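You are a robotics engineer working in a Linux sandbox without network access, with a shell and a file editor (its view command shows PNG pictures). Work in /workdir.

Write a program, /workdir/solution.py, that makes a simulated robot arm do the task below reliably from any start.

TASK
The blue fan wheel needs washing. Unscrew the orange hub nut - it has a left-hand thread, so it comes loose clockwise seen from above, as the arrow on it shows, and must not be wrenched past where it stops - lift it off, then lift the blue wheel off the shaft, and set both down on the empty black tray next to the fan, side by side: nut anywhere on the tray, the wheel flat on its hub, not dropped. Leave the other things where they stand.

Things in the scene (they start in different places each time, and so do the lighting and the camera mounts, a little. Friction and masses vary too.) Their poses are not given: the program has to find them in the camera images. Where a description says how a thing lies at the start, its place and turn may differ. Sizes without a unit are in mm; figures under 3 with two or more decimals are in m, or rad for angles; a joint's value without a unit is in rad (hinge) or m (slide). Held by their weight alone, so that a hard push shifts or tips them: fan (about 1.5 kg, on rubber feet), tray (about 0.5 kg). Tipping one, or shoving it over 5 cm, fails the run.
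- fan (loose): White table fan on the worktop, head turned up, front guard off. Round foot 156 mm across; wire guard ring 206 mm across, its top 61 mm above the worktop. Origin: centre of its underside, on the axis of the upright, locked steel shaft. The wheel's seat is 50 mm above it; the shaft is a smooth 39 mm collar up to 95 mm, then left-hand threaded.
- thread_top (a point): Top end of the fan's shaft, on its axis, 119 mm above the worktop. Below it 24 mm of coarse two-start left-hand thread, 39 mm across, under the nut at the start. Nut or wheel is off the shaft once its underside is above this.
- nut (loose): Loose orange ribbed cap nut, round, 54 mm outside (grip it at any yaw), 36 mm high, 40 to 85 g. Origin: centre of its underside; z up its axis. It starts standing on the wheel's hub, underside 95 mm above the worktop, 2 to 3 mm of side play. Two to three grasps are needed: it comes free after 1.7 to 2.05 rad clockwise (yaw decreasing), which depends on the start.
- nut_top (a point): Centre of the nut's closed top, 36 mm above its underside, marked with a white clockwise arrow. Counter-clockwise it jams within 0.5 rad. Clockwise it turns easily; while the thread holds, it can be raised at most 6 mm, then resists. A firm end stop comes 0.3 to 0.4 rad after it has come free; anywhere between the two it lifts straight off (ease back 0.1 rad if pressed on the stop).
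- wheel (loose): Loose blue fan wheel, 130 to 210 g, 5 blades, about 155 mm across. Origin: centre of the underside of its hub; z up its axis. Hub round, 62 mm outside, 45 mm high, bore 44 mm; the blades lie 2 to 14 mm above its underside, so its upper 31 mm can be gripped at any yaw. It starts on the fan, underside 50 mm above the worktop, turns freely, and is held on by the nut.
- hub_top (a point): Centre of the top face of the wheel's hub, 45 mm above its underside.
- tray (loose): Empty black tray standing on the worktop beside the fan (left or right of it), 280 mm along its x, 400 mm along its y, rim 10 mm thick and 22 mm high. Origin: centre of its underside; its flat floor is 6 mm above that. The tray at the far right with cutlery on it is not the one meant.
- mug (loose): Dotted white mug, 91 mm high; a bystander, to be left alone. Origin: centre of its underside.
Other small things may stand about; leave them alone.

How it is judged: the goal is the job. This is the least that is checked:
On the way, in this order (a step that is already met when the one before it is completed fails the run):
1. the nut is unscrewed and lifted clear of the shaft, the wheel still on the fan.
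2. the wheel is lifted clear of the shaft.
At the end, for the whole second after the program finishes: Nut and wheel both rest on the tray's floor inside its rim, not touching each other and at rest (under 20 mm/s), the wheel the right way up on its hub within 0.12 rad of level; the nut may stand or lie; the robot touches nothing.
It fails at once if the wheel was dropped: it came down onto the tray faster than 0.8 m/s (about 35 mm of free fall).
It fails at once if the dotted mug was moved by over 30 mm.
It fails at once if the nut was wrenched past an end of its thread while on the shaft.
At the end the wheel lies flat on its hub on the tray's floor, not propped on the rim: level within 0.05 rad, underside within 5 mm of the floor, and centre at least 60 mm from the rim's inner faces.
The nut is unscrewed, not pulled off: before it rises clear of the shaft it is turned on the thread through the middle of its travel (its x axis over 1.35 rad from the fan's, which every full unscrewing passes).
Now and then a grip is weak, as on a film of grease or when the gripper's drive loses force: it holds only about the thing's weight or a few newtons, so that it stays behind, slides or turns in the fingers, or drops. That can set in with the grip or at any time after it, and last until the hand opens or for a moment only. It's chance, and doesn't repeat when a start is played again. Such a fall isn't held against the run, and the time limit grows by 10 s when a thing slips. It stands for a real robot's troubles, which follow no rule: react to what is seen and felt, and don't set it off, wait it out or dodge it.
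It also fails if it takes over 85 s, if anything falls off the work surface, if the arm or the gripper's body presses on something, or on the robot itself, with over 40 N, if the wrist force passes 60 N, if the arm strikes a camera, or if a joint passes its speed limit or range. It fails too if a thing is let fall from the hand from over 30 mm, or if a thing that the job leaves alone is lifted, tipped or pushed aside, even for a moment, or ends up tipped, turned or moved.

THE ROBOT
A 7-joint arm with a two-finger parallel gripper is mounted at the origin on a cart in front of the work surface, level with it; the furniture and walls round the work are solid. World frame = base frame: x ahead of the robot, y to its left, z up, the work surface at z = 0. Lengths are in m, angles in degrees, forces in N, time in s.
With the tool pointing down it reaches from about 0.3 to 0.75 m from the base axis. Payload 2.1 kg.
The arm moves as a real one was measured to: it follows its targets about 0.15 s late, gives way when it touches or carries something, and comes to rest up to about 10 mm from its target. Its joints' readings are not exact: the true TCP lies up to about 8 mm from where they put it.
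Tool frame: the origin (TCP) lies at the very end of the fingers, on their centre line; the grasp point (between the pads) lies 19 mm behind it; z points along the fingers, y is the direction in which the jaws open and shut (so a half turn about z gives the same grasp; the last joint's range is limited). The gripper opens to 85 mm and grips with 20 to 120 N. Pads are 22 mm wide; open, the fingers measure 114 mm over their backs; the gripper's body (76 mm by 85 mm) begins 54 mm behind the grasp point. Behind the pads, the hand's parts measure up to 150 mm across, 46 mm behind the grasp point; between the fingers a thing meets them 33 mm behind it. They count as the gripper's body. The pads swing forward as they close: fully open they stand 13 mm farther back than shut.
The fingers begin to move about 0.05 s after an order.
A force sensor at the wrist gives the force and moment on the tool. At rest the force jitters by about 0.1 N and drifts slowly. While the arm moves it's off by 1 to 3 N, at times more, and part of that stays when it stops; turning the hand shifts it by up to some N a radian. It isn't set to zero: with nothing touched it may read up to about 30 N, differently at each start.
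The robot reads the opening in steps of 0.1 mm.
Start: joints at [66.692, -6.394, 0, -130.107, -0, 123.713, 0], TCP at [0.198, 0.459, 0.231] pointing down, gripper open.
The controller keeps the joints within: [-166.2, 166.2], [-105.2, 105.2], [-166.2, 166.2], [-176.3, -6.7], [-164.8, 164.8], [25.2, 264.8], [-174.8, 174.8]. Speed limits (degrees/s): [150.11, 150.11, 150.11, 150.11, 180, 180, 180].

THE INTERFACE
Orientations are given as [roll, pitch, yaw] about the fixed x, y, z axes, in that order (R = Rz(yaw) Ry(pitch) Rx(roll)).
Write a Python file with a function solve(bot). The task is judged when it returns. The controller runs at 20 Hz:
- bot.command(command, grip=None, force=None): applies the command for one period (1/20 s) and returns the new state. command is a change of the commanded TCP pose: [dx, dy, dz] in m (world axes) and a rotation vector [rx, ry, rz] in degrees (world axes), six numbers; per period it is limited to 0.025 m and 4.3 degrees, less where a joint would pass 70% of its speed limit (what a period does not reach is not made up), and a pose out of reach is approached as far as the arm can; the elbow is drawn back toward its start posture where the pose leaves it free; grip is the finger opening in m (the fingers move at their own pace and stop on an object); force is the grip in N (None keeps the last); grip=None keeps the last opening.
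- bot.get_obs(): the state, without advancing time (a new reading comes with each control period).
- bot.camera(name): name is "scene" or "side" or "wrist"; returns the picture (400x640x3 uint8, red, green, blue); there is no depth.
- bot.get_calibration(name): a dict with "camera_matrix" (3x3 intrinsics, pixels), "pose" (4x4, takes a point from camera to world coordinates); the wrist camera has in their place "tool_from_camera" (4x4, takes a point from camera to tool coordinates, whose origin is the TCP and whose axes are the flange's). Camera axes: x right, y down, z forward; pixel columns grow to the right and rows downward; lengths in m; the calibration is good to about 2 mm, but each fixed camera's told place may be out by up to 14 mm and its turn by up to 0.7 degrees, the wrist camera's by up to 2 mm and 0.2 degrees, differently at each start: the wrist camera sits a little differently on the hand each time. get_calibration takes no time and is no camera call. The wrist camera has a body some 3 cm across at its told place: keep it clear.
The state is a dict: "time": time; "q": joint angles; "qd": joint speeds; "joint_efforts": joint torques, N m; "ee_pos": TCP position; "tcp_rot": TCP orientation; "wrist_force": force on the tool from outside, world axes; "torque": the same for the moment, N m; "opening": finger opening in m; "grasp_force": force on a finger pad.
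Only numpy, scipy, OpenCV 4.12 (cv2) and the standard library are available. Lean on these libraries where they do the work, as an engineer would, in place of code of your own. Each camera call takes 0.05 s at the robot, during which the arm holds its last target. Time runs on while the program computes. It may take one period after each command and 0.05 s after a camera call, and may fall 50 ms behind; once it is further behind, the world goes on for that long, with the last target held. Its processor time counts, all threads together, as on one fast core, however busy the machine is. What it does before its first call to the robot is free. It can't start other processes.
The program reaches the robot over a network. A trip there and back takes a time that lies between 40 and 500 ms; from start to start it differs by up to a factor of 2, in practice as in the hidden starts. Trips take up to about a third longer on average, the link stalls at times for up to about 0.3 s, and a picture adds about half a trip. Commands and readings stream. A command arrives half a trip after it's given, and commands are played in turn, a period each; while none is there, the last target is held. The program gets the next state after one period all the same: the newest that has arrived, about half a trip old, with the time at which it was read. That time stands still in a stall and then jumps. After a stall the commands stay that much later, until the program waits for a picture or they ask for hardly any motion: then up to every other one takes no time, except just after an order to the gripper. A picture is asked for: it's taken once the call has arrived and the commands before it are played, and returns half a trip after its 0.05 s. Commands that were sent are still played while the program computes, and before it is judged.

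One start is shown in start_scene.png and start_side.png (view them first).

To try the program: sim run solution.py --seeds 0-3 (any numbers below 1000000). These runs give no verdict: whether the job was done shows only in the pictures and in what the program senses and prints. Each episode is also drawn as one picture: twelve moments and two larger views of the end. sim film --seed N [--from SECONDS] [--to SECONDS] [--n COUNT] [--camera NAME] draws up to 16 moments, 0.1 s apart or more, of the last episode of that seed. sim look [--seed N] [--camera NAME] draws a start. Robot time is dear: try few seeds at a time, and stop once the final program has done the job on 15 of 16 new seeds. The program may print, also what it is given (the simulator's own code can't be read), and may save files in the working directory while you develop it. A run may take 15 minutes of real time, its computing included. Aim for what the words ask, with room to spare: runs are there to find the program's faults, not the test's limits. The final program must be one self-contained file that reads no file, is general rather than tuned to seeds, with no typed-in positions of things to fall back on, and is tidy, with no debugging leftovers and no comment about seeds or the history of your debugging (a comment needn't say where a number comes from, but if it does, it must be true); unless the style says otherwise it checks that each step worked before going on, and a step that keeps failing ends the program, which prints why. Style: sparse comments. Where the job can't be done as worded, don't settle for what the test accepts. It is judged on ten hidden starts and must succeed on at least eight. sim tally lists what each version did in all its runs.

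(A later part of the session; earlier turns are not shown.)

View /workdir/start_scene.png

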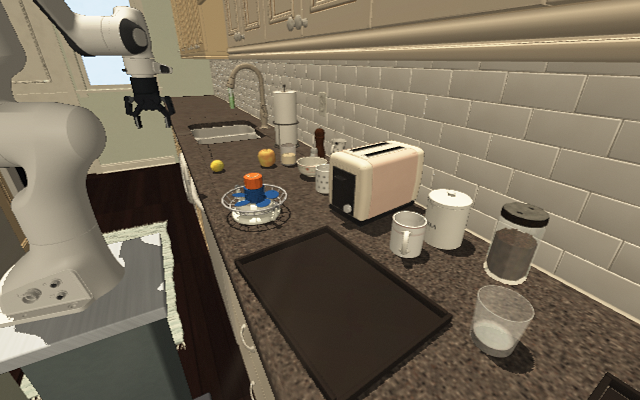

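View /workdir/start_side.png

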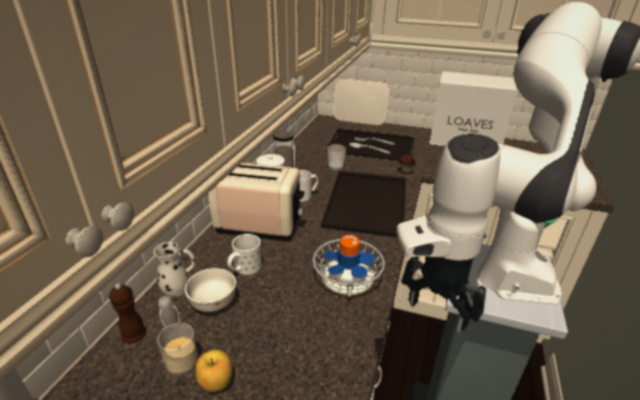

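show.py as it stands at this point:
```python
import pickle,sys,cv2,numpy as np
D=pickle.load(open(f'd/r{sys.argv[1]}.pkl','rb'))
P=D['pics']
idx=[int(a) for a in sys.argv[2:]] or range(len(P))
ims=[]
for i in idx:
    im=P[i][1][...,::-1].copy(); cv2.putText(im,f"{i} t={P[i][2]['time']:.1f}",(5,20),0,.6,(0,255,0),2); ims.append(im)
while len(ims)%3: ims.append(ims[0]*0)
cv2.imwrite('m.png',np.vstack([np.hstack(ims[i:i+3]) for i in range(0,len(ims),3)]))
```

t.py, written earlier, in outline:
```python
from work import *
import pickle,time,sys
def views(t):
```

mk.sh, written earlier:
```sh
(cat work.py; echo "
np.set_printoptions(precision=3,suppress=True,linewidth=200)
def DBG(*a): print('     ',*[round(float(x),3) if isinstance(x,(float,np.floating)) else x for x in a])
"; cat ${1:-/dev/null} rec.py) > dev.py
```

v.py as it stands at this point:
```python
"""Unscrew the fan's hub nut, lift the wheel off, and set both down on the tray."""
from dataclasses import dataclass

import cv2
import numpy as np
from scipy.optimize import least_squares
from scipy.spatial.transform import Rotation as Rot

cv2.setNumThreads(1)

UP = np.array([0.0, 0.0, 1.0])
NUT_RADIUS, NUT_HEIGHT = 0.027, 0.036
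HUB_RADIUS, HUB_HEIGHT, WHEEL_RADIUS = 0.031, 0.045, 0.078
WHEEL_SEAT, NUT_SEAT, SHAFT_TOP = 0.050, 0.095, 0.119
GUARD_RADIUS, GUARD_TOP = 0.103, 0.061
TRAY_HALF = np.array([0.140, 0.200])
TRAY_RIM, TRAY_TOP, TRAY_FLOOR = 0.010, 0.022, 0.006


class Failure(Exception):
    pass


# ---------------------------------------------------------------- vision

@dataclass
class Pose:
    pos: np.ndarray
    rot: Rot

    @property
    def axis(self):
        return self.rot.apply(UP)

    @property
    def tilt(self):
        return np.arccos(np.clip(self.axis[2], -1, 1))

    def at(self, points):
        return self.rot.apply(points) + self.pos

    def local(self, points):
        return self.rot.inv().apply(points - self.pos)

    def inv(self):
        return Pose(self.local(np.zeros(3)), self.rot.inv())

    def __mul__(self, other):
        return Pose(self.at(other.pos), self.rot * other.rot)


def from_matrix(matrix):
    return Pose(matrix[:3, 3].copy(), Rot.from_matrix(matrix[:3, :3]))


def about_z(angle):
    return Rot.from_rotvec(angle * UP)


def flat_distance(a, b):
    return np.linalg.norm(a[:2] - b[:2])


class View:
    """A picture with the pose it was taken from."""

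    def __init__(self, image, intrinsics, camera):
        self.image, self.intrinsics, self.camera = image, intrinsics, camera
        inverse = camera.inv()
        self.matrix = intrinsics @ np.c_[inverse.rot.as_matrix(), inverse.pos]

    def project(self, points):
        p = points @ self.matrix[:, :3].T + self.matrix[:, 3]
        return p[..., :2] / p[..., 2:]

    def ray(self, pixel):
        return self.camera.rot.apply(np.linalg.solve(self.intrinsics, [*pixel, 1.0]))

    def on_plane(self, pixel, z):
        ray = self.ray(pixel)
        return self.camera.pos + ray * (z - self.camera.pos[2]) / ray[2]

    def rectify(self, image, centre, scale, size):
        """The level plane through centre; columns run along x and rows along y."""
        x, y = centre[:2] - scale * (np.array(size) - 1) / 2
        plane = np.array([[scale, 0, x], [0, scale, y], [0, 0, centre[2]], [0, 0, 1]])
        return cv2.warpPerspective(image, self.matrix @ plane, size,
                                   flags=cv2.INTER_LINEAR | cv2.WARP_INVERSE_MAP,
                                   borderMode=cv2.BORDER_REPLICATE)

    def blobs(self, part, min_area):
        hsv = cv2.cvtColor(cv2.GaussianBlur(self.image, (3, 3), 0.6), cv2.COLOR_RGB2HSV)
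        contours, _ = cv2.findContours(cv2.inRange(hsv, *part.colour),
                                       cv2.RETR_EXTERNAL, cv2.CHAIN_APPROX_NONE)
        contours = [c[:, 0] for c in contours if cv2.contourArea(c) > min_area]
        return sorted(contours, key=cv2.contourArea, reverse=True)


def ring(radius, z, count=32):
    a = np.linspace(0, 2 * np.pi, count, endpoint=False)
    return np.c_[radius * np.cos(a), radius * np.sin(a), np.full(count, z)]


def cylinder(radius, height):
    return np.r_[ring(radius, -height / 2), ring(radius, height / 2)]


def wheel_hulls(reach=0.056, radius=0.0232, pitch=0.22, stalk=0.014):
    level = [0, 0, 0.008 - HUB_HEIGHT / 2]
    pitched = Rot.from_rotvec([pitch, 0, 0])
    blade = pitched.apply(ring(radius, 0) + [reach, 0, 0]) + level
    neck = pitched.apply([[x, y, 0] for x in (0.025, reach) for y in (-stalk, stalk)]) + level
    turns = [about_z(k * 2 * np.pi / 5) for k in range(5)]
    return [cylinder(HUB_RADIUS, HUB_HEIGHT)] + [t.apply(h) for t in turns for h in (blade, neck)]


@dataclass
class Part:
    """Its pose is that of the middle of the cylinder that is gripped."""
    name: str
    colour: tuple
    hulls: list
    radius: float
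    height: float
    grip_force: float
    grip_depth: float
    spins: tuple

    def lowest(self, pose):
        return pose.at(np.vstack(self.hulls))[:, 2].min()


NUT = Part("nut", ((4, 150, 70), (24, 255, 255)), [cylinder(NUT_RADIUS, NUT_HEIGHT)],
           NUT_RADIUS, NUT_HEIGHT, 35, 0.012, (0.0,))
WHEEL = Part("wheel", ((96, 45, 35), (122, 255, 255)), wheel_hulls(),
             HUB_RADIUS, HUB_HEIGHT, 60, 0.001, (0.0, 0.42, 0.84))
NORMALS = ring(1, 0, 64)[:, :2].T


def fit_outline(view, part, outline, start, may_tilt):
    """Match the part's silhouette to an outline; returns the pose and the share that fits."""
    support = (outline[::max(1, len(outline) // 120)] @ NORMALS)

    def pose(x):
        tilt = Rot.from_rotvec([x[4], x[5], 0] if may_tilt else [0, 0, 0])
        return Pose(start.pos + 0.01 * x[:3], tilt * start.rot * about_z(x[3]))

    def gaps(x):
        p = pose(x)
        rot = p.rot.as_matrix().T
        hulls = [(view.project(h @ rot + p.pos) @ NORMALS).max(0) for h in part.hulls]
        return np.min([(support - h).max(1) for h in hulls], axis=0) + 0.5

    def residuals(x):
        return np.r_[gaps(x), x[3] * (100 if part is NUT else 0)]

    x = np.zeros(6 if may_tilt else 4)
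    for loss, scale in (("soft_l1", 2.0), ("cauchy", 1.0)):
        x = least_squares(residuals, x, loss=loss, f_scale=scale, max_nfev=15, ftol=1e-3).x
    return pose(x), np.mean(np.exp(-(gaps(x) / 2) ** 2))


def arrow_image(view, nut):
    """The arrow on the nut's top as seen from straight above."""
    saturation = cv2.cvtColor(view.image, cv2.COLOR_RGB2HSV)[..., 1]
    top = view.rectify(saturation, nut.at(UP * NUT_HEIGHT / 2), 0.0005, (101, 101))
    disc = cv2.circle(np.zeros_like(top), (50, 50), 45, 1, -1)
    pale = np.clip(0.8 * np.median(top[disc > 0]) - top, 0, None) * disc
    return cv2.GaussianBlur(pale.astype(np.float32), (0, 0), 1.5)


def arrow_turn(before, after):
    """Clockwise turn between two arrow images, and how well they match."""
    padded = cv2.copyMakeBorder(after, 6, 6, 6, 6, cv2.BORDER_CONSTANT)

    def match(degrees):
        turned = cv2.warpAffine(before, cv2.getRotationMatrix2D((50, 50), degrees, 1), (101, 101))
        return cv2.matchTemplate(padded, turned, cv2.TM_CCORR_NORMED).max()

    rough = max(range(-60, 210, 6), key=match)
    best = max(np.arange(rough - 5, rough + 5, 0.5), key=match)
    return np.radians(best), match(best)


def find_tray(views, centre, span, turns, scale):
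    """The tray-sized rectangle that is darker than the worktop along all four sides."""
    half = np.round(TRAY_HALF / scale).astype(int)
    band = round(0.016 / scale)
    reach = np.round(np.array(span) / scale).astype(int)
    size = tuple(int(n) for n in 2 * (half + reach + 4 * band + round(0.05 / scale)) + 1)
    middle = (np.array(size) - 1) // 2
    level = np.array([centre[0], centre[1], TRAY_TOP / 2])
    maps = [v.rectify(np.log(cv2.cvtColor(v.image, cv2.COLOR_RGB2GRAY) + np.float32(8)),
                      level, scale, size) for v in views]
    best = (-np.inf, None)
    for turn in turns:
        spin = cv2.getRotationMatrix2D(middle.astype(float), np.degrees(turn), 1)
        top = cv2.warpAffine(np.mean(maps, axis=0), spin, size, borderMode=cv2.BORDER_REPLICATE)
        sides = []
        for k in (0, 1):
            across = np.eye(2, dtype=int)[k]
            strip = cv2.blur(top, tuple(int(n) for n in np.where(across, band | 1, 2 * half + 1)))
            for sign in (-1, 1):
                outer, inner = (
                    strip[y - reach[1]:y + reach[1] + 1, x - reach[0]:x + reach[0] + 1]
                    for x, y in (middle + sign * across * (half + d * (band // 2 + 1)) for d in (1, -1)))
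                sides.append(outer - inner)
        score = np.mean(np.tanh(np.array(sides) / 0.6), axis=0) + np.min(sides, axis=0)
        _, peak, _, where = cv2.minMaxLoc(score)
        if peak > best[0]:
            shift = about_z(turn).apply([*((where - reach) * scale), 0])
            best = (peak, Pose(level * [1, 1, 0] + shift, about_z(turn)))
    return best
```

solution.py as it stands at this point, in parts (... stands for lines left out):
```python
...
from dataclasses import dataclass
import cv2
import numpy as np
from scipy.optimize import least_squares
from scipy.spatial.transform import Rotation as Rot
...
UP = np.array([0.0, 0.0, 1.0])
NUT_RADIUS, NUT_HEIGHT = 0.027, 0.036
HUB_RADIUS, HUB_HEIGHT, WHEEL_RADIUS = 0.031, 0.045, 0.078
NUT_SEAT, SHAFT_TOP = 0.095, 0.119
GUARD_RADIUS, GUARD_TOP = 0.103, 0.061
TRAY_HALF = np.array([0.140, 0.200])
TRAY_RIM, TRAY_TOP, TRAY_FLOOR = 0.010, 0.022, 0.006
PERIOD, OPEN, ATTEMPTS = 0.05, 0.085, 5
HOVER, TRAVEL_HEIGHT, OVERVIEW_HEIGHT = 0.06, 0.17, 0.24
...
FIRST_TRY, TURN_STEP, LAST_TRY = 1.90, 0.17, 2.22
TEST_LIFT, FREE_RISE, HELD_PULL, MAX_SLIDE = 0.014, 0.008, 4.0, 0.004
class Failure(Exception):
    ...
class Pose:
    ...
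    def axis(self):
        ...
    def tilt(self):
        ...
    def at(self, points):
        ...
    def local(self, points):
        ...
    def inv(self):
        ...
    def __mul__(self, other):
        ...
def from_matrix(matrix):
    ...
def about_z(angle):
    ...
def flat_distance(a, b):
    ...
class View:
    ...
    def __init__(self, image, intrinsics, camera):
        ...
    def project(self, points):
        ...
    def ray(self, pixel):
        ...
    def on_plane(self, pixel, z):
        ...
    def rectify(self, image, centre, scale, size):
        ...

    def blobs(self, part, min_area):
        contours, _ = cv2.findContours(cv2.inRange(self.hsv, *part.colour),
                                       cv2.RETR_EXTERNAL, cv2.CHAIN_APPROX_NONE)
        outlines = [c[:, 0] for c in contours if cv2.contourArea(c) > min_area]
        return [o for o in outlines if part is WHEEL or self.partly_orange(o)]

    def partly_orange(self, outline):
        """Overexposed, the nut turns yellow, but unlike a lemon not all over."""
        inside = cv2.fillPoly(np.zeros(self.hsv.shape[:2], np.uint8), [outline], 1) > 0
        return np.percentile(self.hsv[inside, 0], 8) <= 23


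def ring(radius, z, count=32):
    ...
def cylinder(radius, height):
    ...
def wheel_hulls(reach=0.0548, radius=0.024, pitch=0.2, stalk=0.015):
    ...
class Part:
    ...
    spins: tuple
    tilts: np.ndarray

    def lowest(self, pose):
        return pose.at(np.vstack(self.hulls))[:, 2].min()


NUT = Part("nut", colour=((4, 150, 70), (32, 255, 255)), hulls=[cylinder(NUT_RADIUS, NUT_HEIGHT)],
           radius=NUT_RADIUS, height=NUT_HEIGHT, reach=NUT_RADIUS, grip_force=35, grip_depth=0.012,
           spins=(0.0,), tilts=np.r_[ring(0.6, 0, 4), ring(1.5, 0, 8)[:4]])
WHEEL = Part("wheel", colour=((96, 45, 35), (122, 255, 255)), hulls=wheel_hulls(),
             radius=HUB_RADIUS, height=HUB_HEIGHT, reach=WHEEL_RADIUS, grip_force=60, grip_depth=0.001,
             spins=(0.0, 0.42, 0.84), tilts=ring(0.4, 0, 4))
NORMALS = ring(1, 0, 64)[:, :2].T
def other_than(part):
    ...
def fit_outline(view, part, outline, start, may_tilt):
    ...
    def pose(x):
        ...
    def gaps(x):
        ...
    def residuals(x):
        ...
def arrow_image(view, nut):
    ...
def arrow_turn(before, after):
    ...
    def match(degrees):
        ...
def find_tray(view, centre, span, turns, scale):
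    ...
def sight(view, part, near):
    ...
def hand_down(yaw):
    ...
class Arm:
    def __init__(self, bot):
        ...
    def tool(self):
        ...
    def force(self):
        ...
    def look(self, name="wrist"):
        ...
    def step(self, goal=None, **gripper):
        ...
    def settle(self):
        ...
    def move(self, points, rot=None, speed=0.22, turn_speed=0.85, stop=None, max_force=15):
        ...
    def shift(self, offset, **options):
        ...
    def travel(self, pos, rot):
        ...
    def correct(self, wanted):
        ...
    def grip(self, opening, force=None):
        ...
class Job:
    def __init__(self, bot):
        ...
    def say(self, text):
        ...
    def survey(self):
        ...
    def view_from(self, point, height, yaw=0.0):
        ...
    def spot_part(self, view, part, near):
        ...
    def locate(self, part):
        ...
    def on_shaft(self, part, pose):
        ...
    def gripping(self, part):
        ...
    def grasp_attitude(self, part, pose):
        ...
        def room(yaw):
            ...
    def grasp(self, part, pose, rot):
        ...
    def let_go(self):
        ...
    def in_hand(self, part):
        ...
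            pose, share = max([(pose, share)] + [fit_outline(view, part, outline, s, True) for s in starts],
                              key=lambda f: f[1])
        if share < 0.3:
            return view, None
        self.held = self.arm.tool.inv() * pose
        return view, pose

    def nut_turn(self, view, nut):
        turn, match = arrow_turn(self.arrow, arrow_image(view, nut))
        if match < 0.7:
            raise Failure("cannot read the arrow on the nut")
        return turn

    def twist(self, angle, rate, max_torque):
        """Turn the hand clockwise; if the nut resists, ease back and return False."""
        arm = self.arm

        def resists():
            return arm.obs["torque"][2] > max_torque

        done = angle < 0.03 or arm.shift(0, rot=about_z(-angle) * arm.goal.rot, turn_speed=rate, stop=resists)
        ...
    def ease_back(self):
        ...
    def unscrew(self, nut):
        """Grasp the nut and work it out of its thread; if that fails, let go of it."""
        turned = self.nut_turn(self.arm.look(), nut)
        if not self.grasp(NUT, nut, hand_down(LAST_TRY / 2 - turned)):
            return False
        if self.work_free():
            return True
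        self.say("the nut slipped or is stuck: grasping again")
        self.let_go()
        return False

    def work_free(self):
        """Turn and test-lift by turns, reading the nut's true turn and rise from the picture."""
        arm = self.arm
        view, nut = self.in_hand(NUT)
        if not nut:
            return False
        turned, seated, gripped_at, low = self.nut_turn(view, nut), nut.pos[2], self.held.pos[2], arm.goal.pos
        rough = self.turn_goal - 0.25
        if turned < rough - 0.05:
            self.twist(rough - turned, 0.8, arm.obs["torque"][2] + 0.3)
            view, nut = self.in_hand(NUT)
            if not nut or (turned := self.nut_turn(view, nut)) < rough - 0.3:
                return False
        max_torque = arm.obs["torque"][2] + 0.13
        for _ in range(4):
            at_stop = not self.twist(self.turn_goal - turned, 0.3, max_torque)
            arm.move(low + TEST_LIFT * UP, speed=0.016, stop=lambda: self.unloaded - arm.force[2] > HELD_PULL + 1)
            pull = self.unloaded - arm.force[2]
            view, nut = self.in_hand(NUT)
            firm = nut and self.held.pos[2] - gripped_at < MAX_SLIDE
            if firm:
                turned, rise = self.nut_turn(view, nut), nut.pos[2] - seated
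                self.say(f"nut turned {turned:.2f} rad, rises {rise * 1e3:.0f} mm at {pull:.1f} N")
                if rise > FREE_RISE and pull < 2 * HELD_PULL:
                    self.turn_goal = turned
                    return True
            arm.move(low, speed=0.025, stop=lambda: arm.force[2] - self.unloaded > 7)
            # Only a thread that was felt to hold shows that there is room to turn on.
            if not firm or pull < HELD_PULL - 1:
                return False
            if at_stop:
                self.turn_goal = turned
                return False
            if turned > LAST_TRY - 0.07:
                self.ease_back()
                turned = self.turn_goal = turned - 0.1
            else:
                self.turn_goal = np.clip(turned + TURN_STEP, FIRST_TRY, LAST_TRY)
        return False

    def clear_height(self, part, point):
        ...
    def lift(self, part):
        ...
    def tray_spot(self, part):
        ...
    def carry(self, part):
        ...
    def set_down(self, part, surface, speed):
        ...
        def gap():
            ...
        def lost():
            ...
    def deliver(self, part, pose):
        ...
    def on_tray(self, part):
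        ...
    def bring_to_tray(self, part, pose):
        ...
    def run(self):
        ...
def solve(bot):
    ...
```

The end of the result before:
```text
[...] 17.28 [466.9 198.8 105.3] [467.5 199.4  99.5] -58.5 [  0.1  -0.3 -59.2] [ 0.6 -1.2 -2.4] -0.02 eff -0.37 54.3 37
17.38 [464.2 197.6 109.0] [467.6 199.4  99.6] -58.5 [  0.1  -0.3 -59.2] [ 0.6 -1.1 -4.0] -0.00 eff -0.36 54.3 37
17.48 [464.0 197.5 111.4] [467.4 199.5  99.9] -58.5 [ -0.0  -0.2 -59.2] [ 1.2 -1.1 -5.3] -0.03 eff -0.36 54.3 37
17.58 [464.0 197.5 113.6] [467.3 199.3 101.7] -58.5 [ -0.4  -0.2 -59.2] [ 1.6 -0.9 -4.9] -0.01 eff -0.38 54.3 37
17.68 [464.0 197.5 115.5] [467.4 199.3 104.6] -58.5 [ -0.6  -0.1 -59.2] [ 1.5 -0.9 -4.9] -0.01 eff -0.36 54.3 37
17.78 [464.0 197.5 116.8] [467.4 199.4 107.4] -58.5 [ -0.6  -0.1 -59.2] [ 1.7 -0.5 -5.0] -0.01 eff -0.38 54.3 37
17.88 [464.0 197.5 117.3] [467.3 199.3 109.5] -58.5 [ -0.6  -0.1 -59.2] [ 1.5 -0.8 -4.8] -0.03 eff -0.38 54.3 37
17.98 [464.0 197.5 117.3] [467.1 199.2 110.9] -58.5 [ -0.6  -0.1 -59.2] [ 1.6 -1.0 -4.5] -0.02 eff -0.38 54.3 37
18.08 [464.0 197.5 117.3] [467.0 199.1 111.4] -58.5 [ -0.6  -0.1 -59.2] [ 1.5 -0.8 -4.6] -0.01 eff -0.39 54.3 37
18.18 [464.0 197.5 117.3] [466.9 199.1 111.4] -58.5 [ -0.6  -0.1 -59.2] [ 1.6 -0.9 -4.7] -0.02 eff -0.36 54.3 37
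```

```bash
cd /workdir; grep -v 'DBG(' work.py > solution.py; sim run solution.py --seeds 200-207
```

```text
seed 200: ran (45.48 s, 0.12 s of it while the program computed)
  peaks (forces smoothed over 0.04 s; joint_speed as a share of its limit): {'wrist_N': 10.21, 'joint_speed': 0.59}
  printed:
      5.5 s  fan at [ 0.471 -0.178], tray at [0.471 0.273]
     14.4 s  nut turned 1.91 rad, rises 12 mm at 0.6 N
     21.8 s  nut set down
     39.5 s  wheel set down
     44.1 s  done: on the tray, nut at [-0.002  0.08 ] and wheel at [-0.001 -0.089] from its centre
seed 201: ran (50.15 s, 0.06 s of it while the program computed)
  peaks (forces smoothed over 0.04 s; joint_speed as a share of its limit): {'wrist_N': 10.22, 'joint_speed': 0.6}
  printed:
      5.3 s  fan at [ 0.466 -0.204], tray at [0.46  0.254]
     14.2 s  nut turned 1.92 rad, rises 6 mm at 7.7 N
     18.0 s  nut turned 2.07 rad, rises 13 mm at 0.8 N
     26.1 s  nut set down
     44.2 s  wheel set down
     48.8 s  done: on the tray, nut at [-0.002  0.08 ] and wheel at [-0.001 -0.089] from its centre
seed 202: ran (47.48 s, 0.12 s of it while the program computed)
  peaks (forces smoothed over 0.04 s; joint_speed as a share of its limit): {'wrist_N': 10.88, 'joint_speed': 0.63}
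  printed:
      4.8 s  fan at [ 0.475 -0.221], tray at [0.478 0.238]
     14.2 s  nut turned 1.92 rad, rises 6 mm at 6.1 N
     17.7 s  nut turned 2.07 rad, rises 14 mm at 1.1 N
     25.0 s  nut set down
     41.7 s  wheel set down
     46.1 s  done: on the tray, nut at [-0.003  0.081] and wheel at [-0.002 -0.088] from its centre
seed 203: ran (54.23 s, 0.12 s of it while the program computed)
  peaks (forces smoothed over 0.04 s; joint_speed as a share of its limit): {'wrist_N': 10.15, 'joint_speed': 0.6}
  printed:
      5.9 s  fan at [ 0.486 -0.245], tray at [0.475 0.255]
     15.4 s  nut turned 1.89 rad, rises 5 mm at 7.4 N
     18.6 s  nut turned 2.06 rad, rises 6 mm at 6.2 N
     22.1 s  nut turned 2.23 rad, rises 13 mm at 0.5 N
     30.2 s  nut set down
     48.3 s  wheel set down
     52.9 s  done: on the tray, nut at [-0.003  0.079] and wheel at [-0.002 -0.089] from its centre
seed 204: ran (48.91 s, 0.12 s of it while the program computed)
  peaks (forces smoothed over 0.04 s; joint_speed as a share of its limit): {'wrist_N': 13.62, 'joint_speed': 0.63}
  printed:
      5.0 s  fan at [ 0.477 -0.208], tray at [0.462 0.199]
     14.4 s  nut turned 1.91 rad, rises 6 mm at 6.3 N
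     18.1 s  nut turned 2.09 rad, rises 15 mm at -0.1 N
     25.9 s  nut set down
     43.2 s  wheel set down
     47.6 s  done: on the tray, nut at [-0.002  0.08 ] and wheel at [-0.001 -0.088] from its centre
seed 205: ran (47.88 s, 0.15 s of it while the program computed)
  peaks (forces smoothed over 0.04 s; joint_speed as a share of its limit): {'wrist_N': 13.72, 'joint_speed': 0.63}
  printed:
      6.2 s  fan at [ 0.495 -0.342], tray at [0.485 0.109]
     15.5 s  nut turned 1.91 rad, rises 15 mm at 0.5 N
     23.7 s  nut set down
     42.2 s  wheel set down
     46.6 s  done: on the tray, nut at [-0.002  0.08 ] and wheel at [-0.002 -0.088] from its centre
seed 206: ran (16.35 s, 0.11 s of it while the program computed)
  peaks (forces smoothed over 0.04 s; joint_speed as a share of its limit): {'wrist_N': 4.94, 'joint_speed': 0.61}
  printed:
      5.4 s  fan at [ 0.473 -0.185], tray at [0.479 0.256]
    Stopped: cannot read the arrow on the nut
seed 207: ran (50.03 s, 0.12 s of it while the program computed)
  peaks (forces smoothed over 0.04 s; joint_speed as a share of its limit): {'wrist_N': 13.89, 'joint_speed': 0.58}
  printed:
      5.3 s  fan at [ 0.477 -0.192], tray at [0.499 0.27 ]
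     14.2 s  nut turned 1.91 rad, rises 6 mm at 6.1 N
     18.0 s  nut turned 2.10 rad, rises 12 mm at 0.6 N
     26.1 s  nut set down
     44.1 s  wheel set down
     48.7 s  done: on the tray, nut at [-0.002  0.08 ] and wheel at [-0.002 -0.089] from its centre
seed 200 drawn, picture: /workdir/pics/film_33_200.png
seed 201 drawn, picture: /workdir/pics/film_33_201.png
seed 202 drawn, picture: /workdir/pics/film_33_202.png
seed 203 drawn, picture: /workdir/pics/film_33_203.png
seed 204 drawn, picture: /workdir/pics/film_33_204.png
seed 205 drawn, picture: /workdir/pics/film_33_205.png
seed 206 drawn, picture: /workdir/pics/film_33_206.png
seed 207 drawn, picture: /workdir/pics/film_33_207.png
8 run
```

```bash
cd /workdir; cat > inj.py <<'E'
def _lg(self): raise Failure('cut')
Job.let_go=_lg
Job.lift=lambda s,p:_lg(s)
E
sh mk.sh inj.py; sim run dev.py --seeds 206 | tee o.txt;  python3 show.py $(awk '/ tag /{print $2}' o.txt) 3 5 6 -1
```

View /workdir/pics/film_33_206.png

View /workdir/m.png

```text
seed 206: ran (16.05 s, 0.06 s of it while the program computed)
  peaks (forces smoothed over 0.04 s; joint_speed as a share of its limit): {'wrist_N': 8.84, 'joint_speed': 0.61}
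  printed:
          tray [(0.5847305059432983, array([0.465, 0.249, 0.   ])), (0.5645078420639038, array([0.472, 0.247, 0.   ]))] 0.971 [0.479 0.256 0.   ]
          nut sight [ 472.681 -185.04   109.936] 0.0 0.885
      5.4 s  fan at [ 0.473 -0.185], tray at [0.479 0.256]
          turn 0.0 0.999
          err [0.624 0.702 2.755]
          grip 0.055 38.989
          nut held [  0.707   0.948 -16.952] [ 474.762 -185.384  112.655] 0.001 0.637 0.055 39.304
          turn 0.0 0.993
          twist 1.65 0.42 3.869
          nut held [ -0.11    0.851 -20.347] [ 472.922 -186.355  116.113] 0.014 0.566 0.055 40.358
          turn 1.606 0.981
          twist 0.294 0.468 6.803
          nut held [ -0.787   0.984 -22.536] [ 471.578 -183.461  124.79 ] 0.004 0.582 0.055 38.335
          turn 1.868 0.937
     14.7 s  nut turned 1.87 rad, rises 12 mm at 6.2 N
    Stopped: cut
    tag 18553908
seed 206 drawn, picture: /workdir/pics/film_34_206.png
1 run
```

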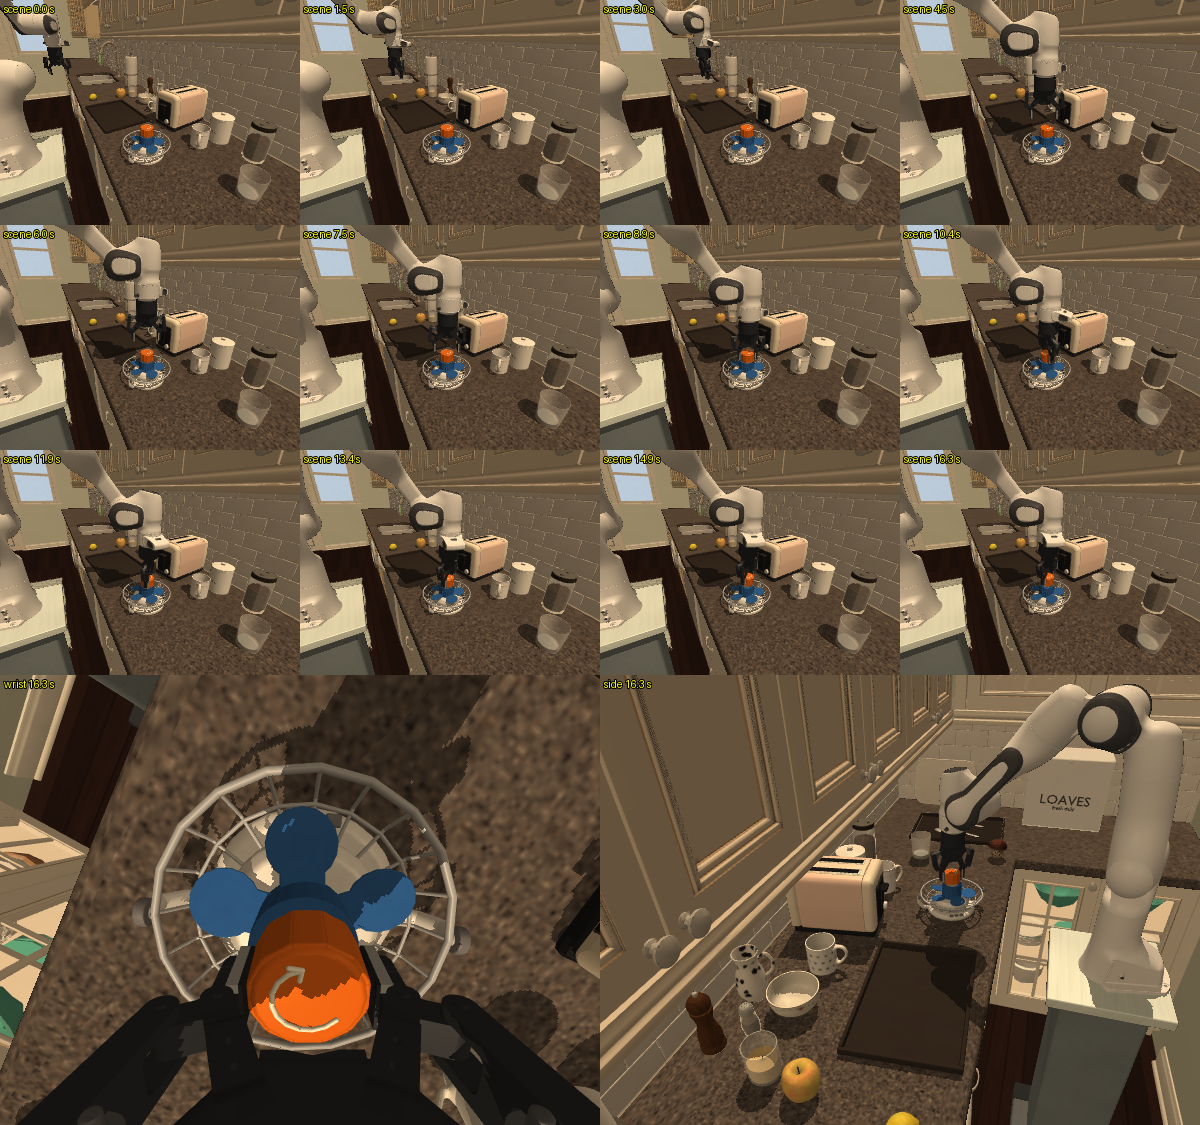

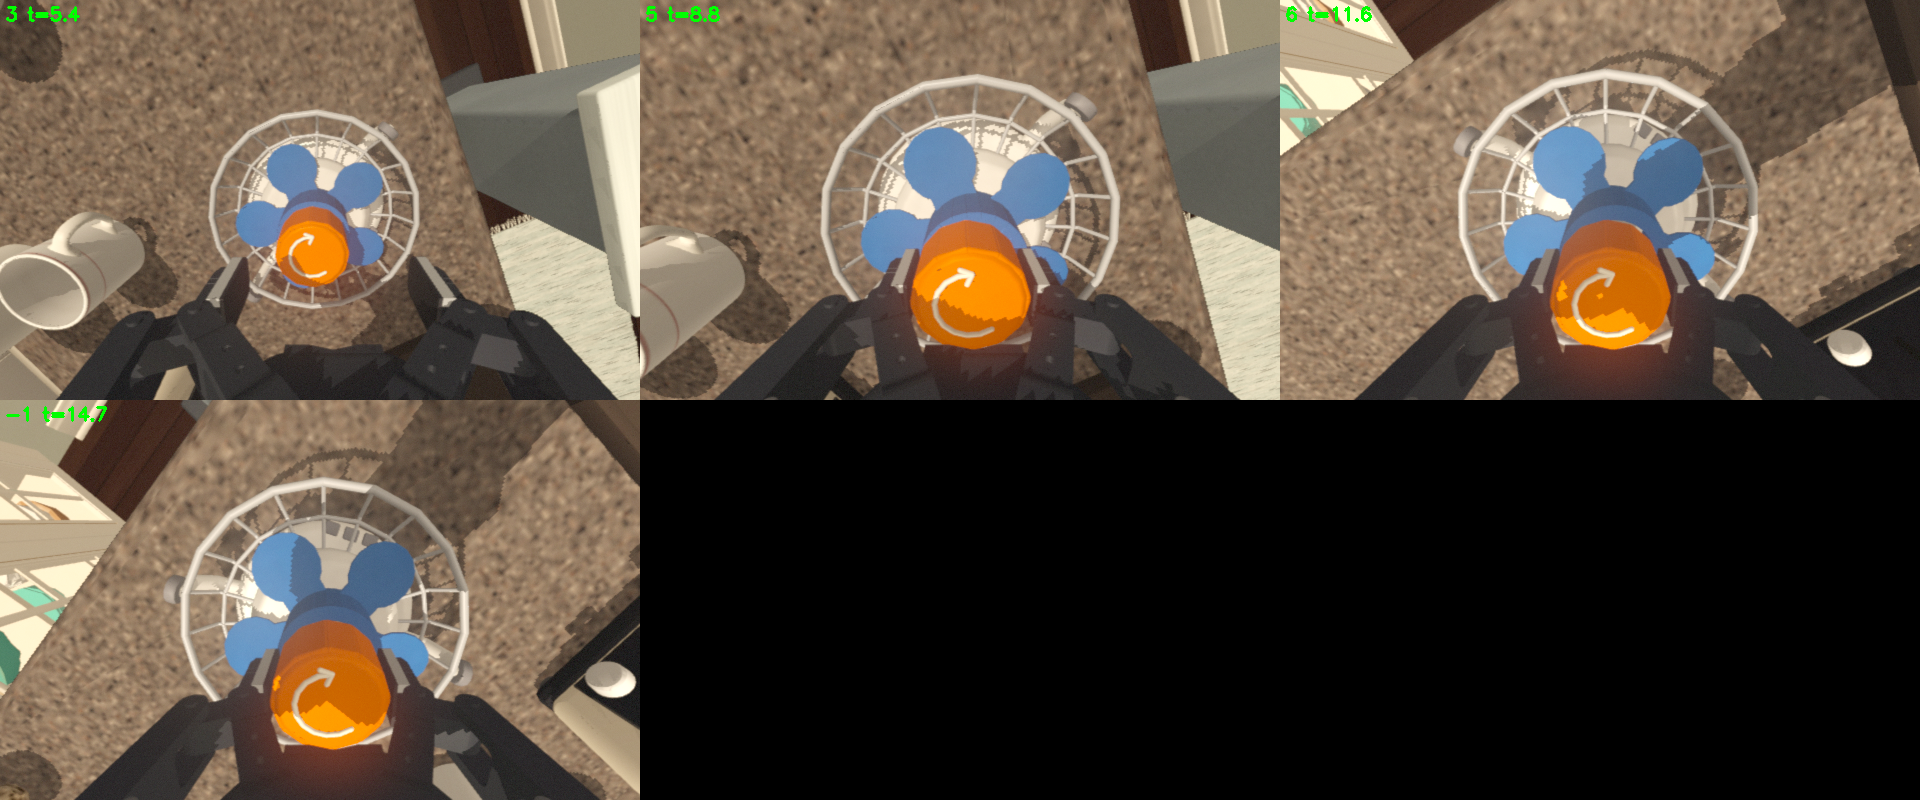

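```bash
cd /workdir; cat > t3.py <<'E'
from t import *
V=views('18553908');v=V[-1]
print(np.c_[np.arange(215,375,5),v.hsv[215:375:5,332],v.image[215:375:5,332]])
m=cv2.inRange(v.hsv,*NUT.colour)
cv2.imwrite('m.png',cv2.resize(np.hstack([v.image[200:400,230:430,::-1],np.dstack([m[200:400,230:430]]*3)]),None,fx=3,fy=3))
E
python3 t3.py
```

View /workdir/m.png

```text
[[215 108 103 131  77 100 131]
 [220 173  52 118 113  94 104]
 [225  11 188 170 170  90  45]
 [230  11 191 170 170  88  42]
 [235  11 196 172 172  90  41]
 [240  11 203 171 171  85  34]
 [245  11 199 173 173  88  40]
 [250  14 229 199 200 105  22]
 [255  14 233 197 195  97  11]
 [260  14 237 201 200 103  12]
 [265  15 250 200 200 101   0]
 [270  14 211 199 199 107  27]
 [275  18  61 212 212 192 162]
 [280  14 160 205 204 131  74]
 [285  15 255 202 202 104   0]
 [290  15 255 204 205 103   0]
 [295  15 255 204 204 102   0]
 [300  15 255 204 203 101   0]
 [305  17 255 246 255 144   0]
 [310  18 255 255 255 158   0]
 [315  19 255 255 255 157   0]
 [320  19 255 255 255 158   0]
 [325  19 255 255 255 159   0]
 [330  18 251 255 255 156   0]
 [335  27  32 255 255 255 226]
 [340  19 255 255 255 158   0]
 [345  18 255 255 255 155   0]
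 [350   8 165 130 121  65  47]
 [355   6 148 107 107  61  46]
 [360   6 146 103 102  54  44]
 [365   5 137  97  97  54  45]
 [370   5 130  92  92  54  47]]
```

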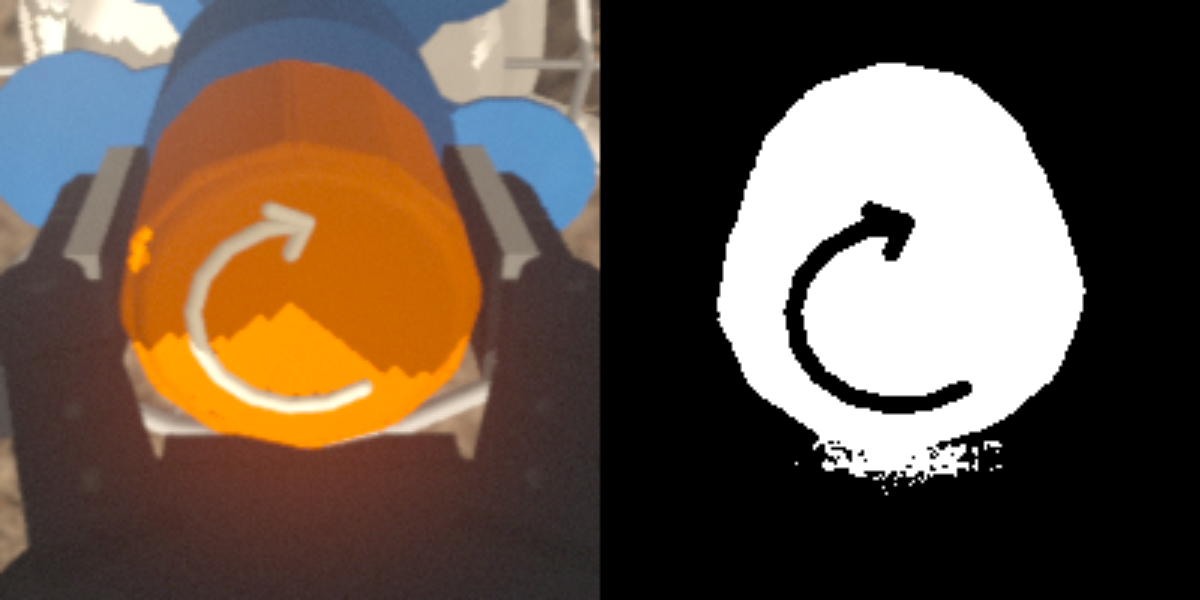

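```bash
cd /workdir; python3 - <<'E'
exec(open('ed.py').read())
between("    def blobs(self","    def partly_orange",'''    def blobs(self, part, min_area):
        # The chroma bound keeps out the glow that a bright part casts on dark surroundings.
        mask = cv2.inRange(self.hsv, *part.colour)
        chroma = self.hsv[..., 1] * (self.hsv[..., 2] / np.float32(255))
        if mask.any():
            mask[chroma < part.chroma_share * np.percentile(chroma[mask > 0], 75)] = 0
        contours, _ = cv2.findContours(mask, cv2.RETR_EXTERNAL, cv2.CHAIN_APPROX_NONE)
        outlines = [c[:, 0] for c in contours if cv2.contourArea(c) > min_area]
        return [o for o in outlines if part is WHEEL or self.partly_orange(o)]

''')
rep("    colour: tuple\n","    colour: tuple\n    chroma_share: float\n")
rep("colour=((4, 150, 70), (32, 255, 255)), ","colour=((7, 150, 70), (32, 255, 255)), chroma_share=0.4, ")
rep("(122, 255, 255)), ","(122, 255, 255)), chroma_share=0.25, ")
between("    def nut_turn(self","    def twist",'''    def nut_turn(self, view, nut):
        """How far the nut has been turned clockwise; None if that cannot be seen."""
        if not nut:
            return None
        turn, match = arrow_turn(self.arrow, arrow_image(view, nut))
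        DBG('turn', turn, match)
        return turn if match > 0.75 else None

''')
rep('''        if not self.grasp(NUT, nut, hand_down(LAST_TRY / 2 - turned)):''','''        if turned is None:
            self.say("cannot read the arrow on the nut")
            return False
        if not self.grasp(NUT, nut, hand_down(LAST_TRY / 2 - turned)):''')
between("        view, nut = self.in_hand(NUT)\n        if not nut:","        for _ in range(4):",'''        turned = self.nut_turn(*self.in_hand(NUT))
        if turned is None:
            return False
        seated, gripped_at, low = arm.tool.pos[2], self.held.pos[2], arm.goal.pos
        rough = self.turn_goal - 0.25
        if turned < rough - 0.05:
            self.twist(rough - turned, rate=0.8, max_torque=0.8)
            turned = self.nut_turn(*self.in_hand(NUT))
            if turned is None or turned < rough - 0.3:
                return False
''')
between("            view, nut = self.in_hand(NUT)\n            firm","                self.say(f\"nut turned",'''            turned = self.nut_turn(*self.in_hand(NUT))
            slide = max(self.held.pos[2] - gripped_at, 0)
            firm = turned is not None and slide < MAX_SLIDE
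            if firm:
                rise = arm.tool.pos[2] - seated - slide
''')
rep("reading the nut's true turn and rise from the picture","reading the nut's true turn and any slide from the picture")
rep("the nut slipped or is stuck: grasping again","the nut slipped, stuck or was not seen well: grasping again")
save()
E
cat > t3.py <<'E'
from t import *
import glob,work
work.DBG=lambda *a:None
T=[]
for f in sorted(glob.glob('d/r*.pkl')):
    V=views(f[3:-4]);r=[]
    for i,v in enumerate(V[3:]):
        im=v.image.copy()
        for p,c in ((NUT,(0,255,0)),(WHEEL,(255,0,255))): cv2.polylines(im,v.blobs(p,250),True,c)
        T.append(im[130:380,205:455,::-1])
    print(f,[len(v.blobs(WHEEL,60)) for v in V[:2]])
T=T[::2][:63]
while len(T)%9:T.append(T[0]*0)
cv2.imwrite('m.png',np.vstack([np.hstack(T[i:i+9]) for i in range(0,len(T),9)]))
E
sh mk.sh; sim run dev.py --seeds 206; python3 t3.py
```

View /workdir/m.png

```text
seed 206: ran (48.62 s, 0.17 s of it while the program computed)
  peaks (forces smoothed over 0.04 s; joint_speed as a share of its limit): {'wrist_N': 9.4, 'joint_speed': 0.61}
  printed:
          tray [(0.5833193063735962, array([0.464, 0.249, 0.   ])), (0.570239782333374, array([0.471, 0.247, 0.   ]))] 0.985 [0.478 0.256 0.   ]
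          nut sight [ 472.944 -184.872  109.404] 0.0 0.881
      5.4 s  fan at [ 0.473 -0.185], tray at [0.478 0.256]
          turn 0.0 0.999
          err [0.635 0.681 2.797]
          grip 0.055 42.848
          nut held [ -0.105   0.943 -17.165] [ 474.648 -186.048  112.931] 0.001 0.743 0.055 43.329
          turn 0.0 0.993
          twist 1.65 0.433 4.566
          nut held [  0.194   1.048 -17.1  ] [ 473.566 -186.853  112.863] 0.014 0.778 0.055 43.245
          turn 1.632 0.982
          twist 0.268 0.449 6.95
          nut held [  0.188   1.017 -17.085] [ 472.456 -184.041  118.652] 0.006 0.802 0.055 39.953
          turn 1.902 0.986
     14.4 s  nut turned 1.90 rad, rises 6 mm at 5.6 N
          twist 0.17 0.372 -0.906
          nut held [  0.633   0.813 -16.783] [ 473.188 -183.776  124.302] 0.009 0.778 0.055 40.252
          turn 2.068 0.985
     18.0 s  nut turned 2.07 rad, rises 11 mm at 0.8 N
          nut held [  0.585   0.944 -16.873] [ 473.476 -182.885  154.637] 0.013 0.791 0.055 40.251
          nut held [ -1.341   1.112 -18.683] [473.828 340.922  82.688] 0.043 0.835 0.055 40.251
          down 5.773 0.005
     25.5 s  nut set down
          nut sight [468.752 335.68   30.397] 0.0 0.935
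          wheel sight [ 474.532 -185.814   70.414] 0.0 0.926
          err [0.806 0.689 3.29 ]
          grip 0.061 65.422
          wheel held [-1.498  1.128 -4.737] [ 474.337 -184.063   99.786] 0.019 0.716 0.061 65.531
          wheel held [-1.52   1.138 -4.798] [ 474.393 -182.88   154.948] 0.024 0.725 0.061 65.588
          wheel held [-2.075  1.257 -5.711] [483.438 171.974  87.447] 0.026 0.628 0.061 65.645
          down 0.973 0.004
          down 3.429 0.004
     42.8 s  wheel set down
          wheel sight [482.444 167.989  29.284] 0.0 0.909
          nut sight [469.378 335.635  29.042] 0.0 0.936
     47.3 s  done: on the tray, nut at [-0.003  0.08 ] and wheel at [-0.002 -0.088] from its centre
    tag 18553908
seed 206 drawn, picture: /workdir/pics/film_35_206.png
1 run
d/r18553908.pkl [1, 1]
d/r19035543.pkl [1, 1]
d/r19919812.pkl [1, 1]
d/r19998585.pkl [1, 1]
d/r20642665.pkl [1, 1]
d/r21135417.pkl [1, 1]
d/r21334413.pkl [1, 1]
d/r21698749.pkl [1, 1]
d/r21714698.pkl [1, 1]
d/r22603590.pkl [1, 1]
d/r22605867.pkl [1, 1]
```

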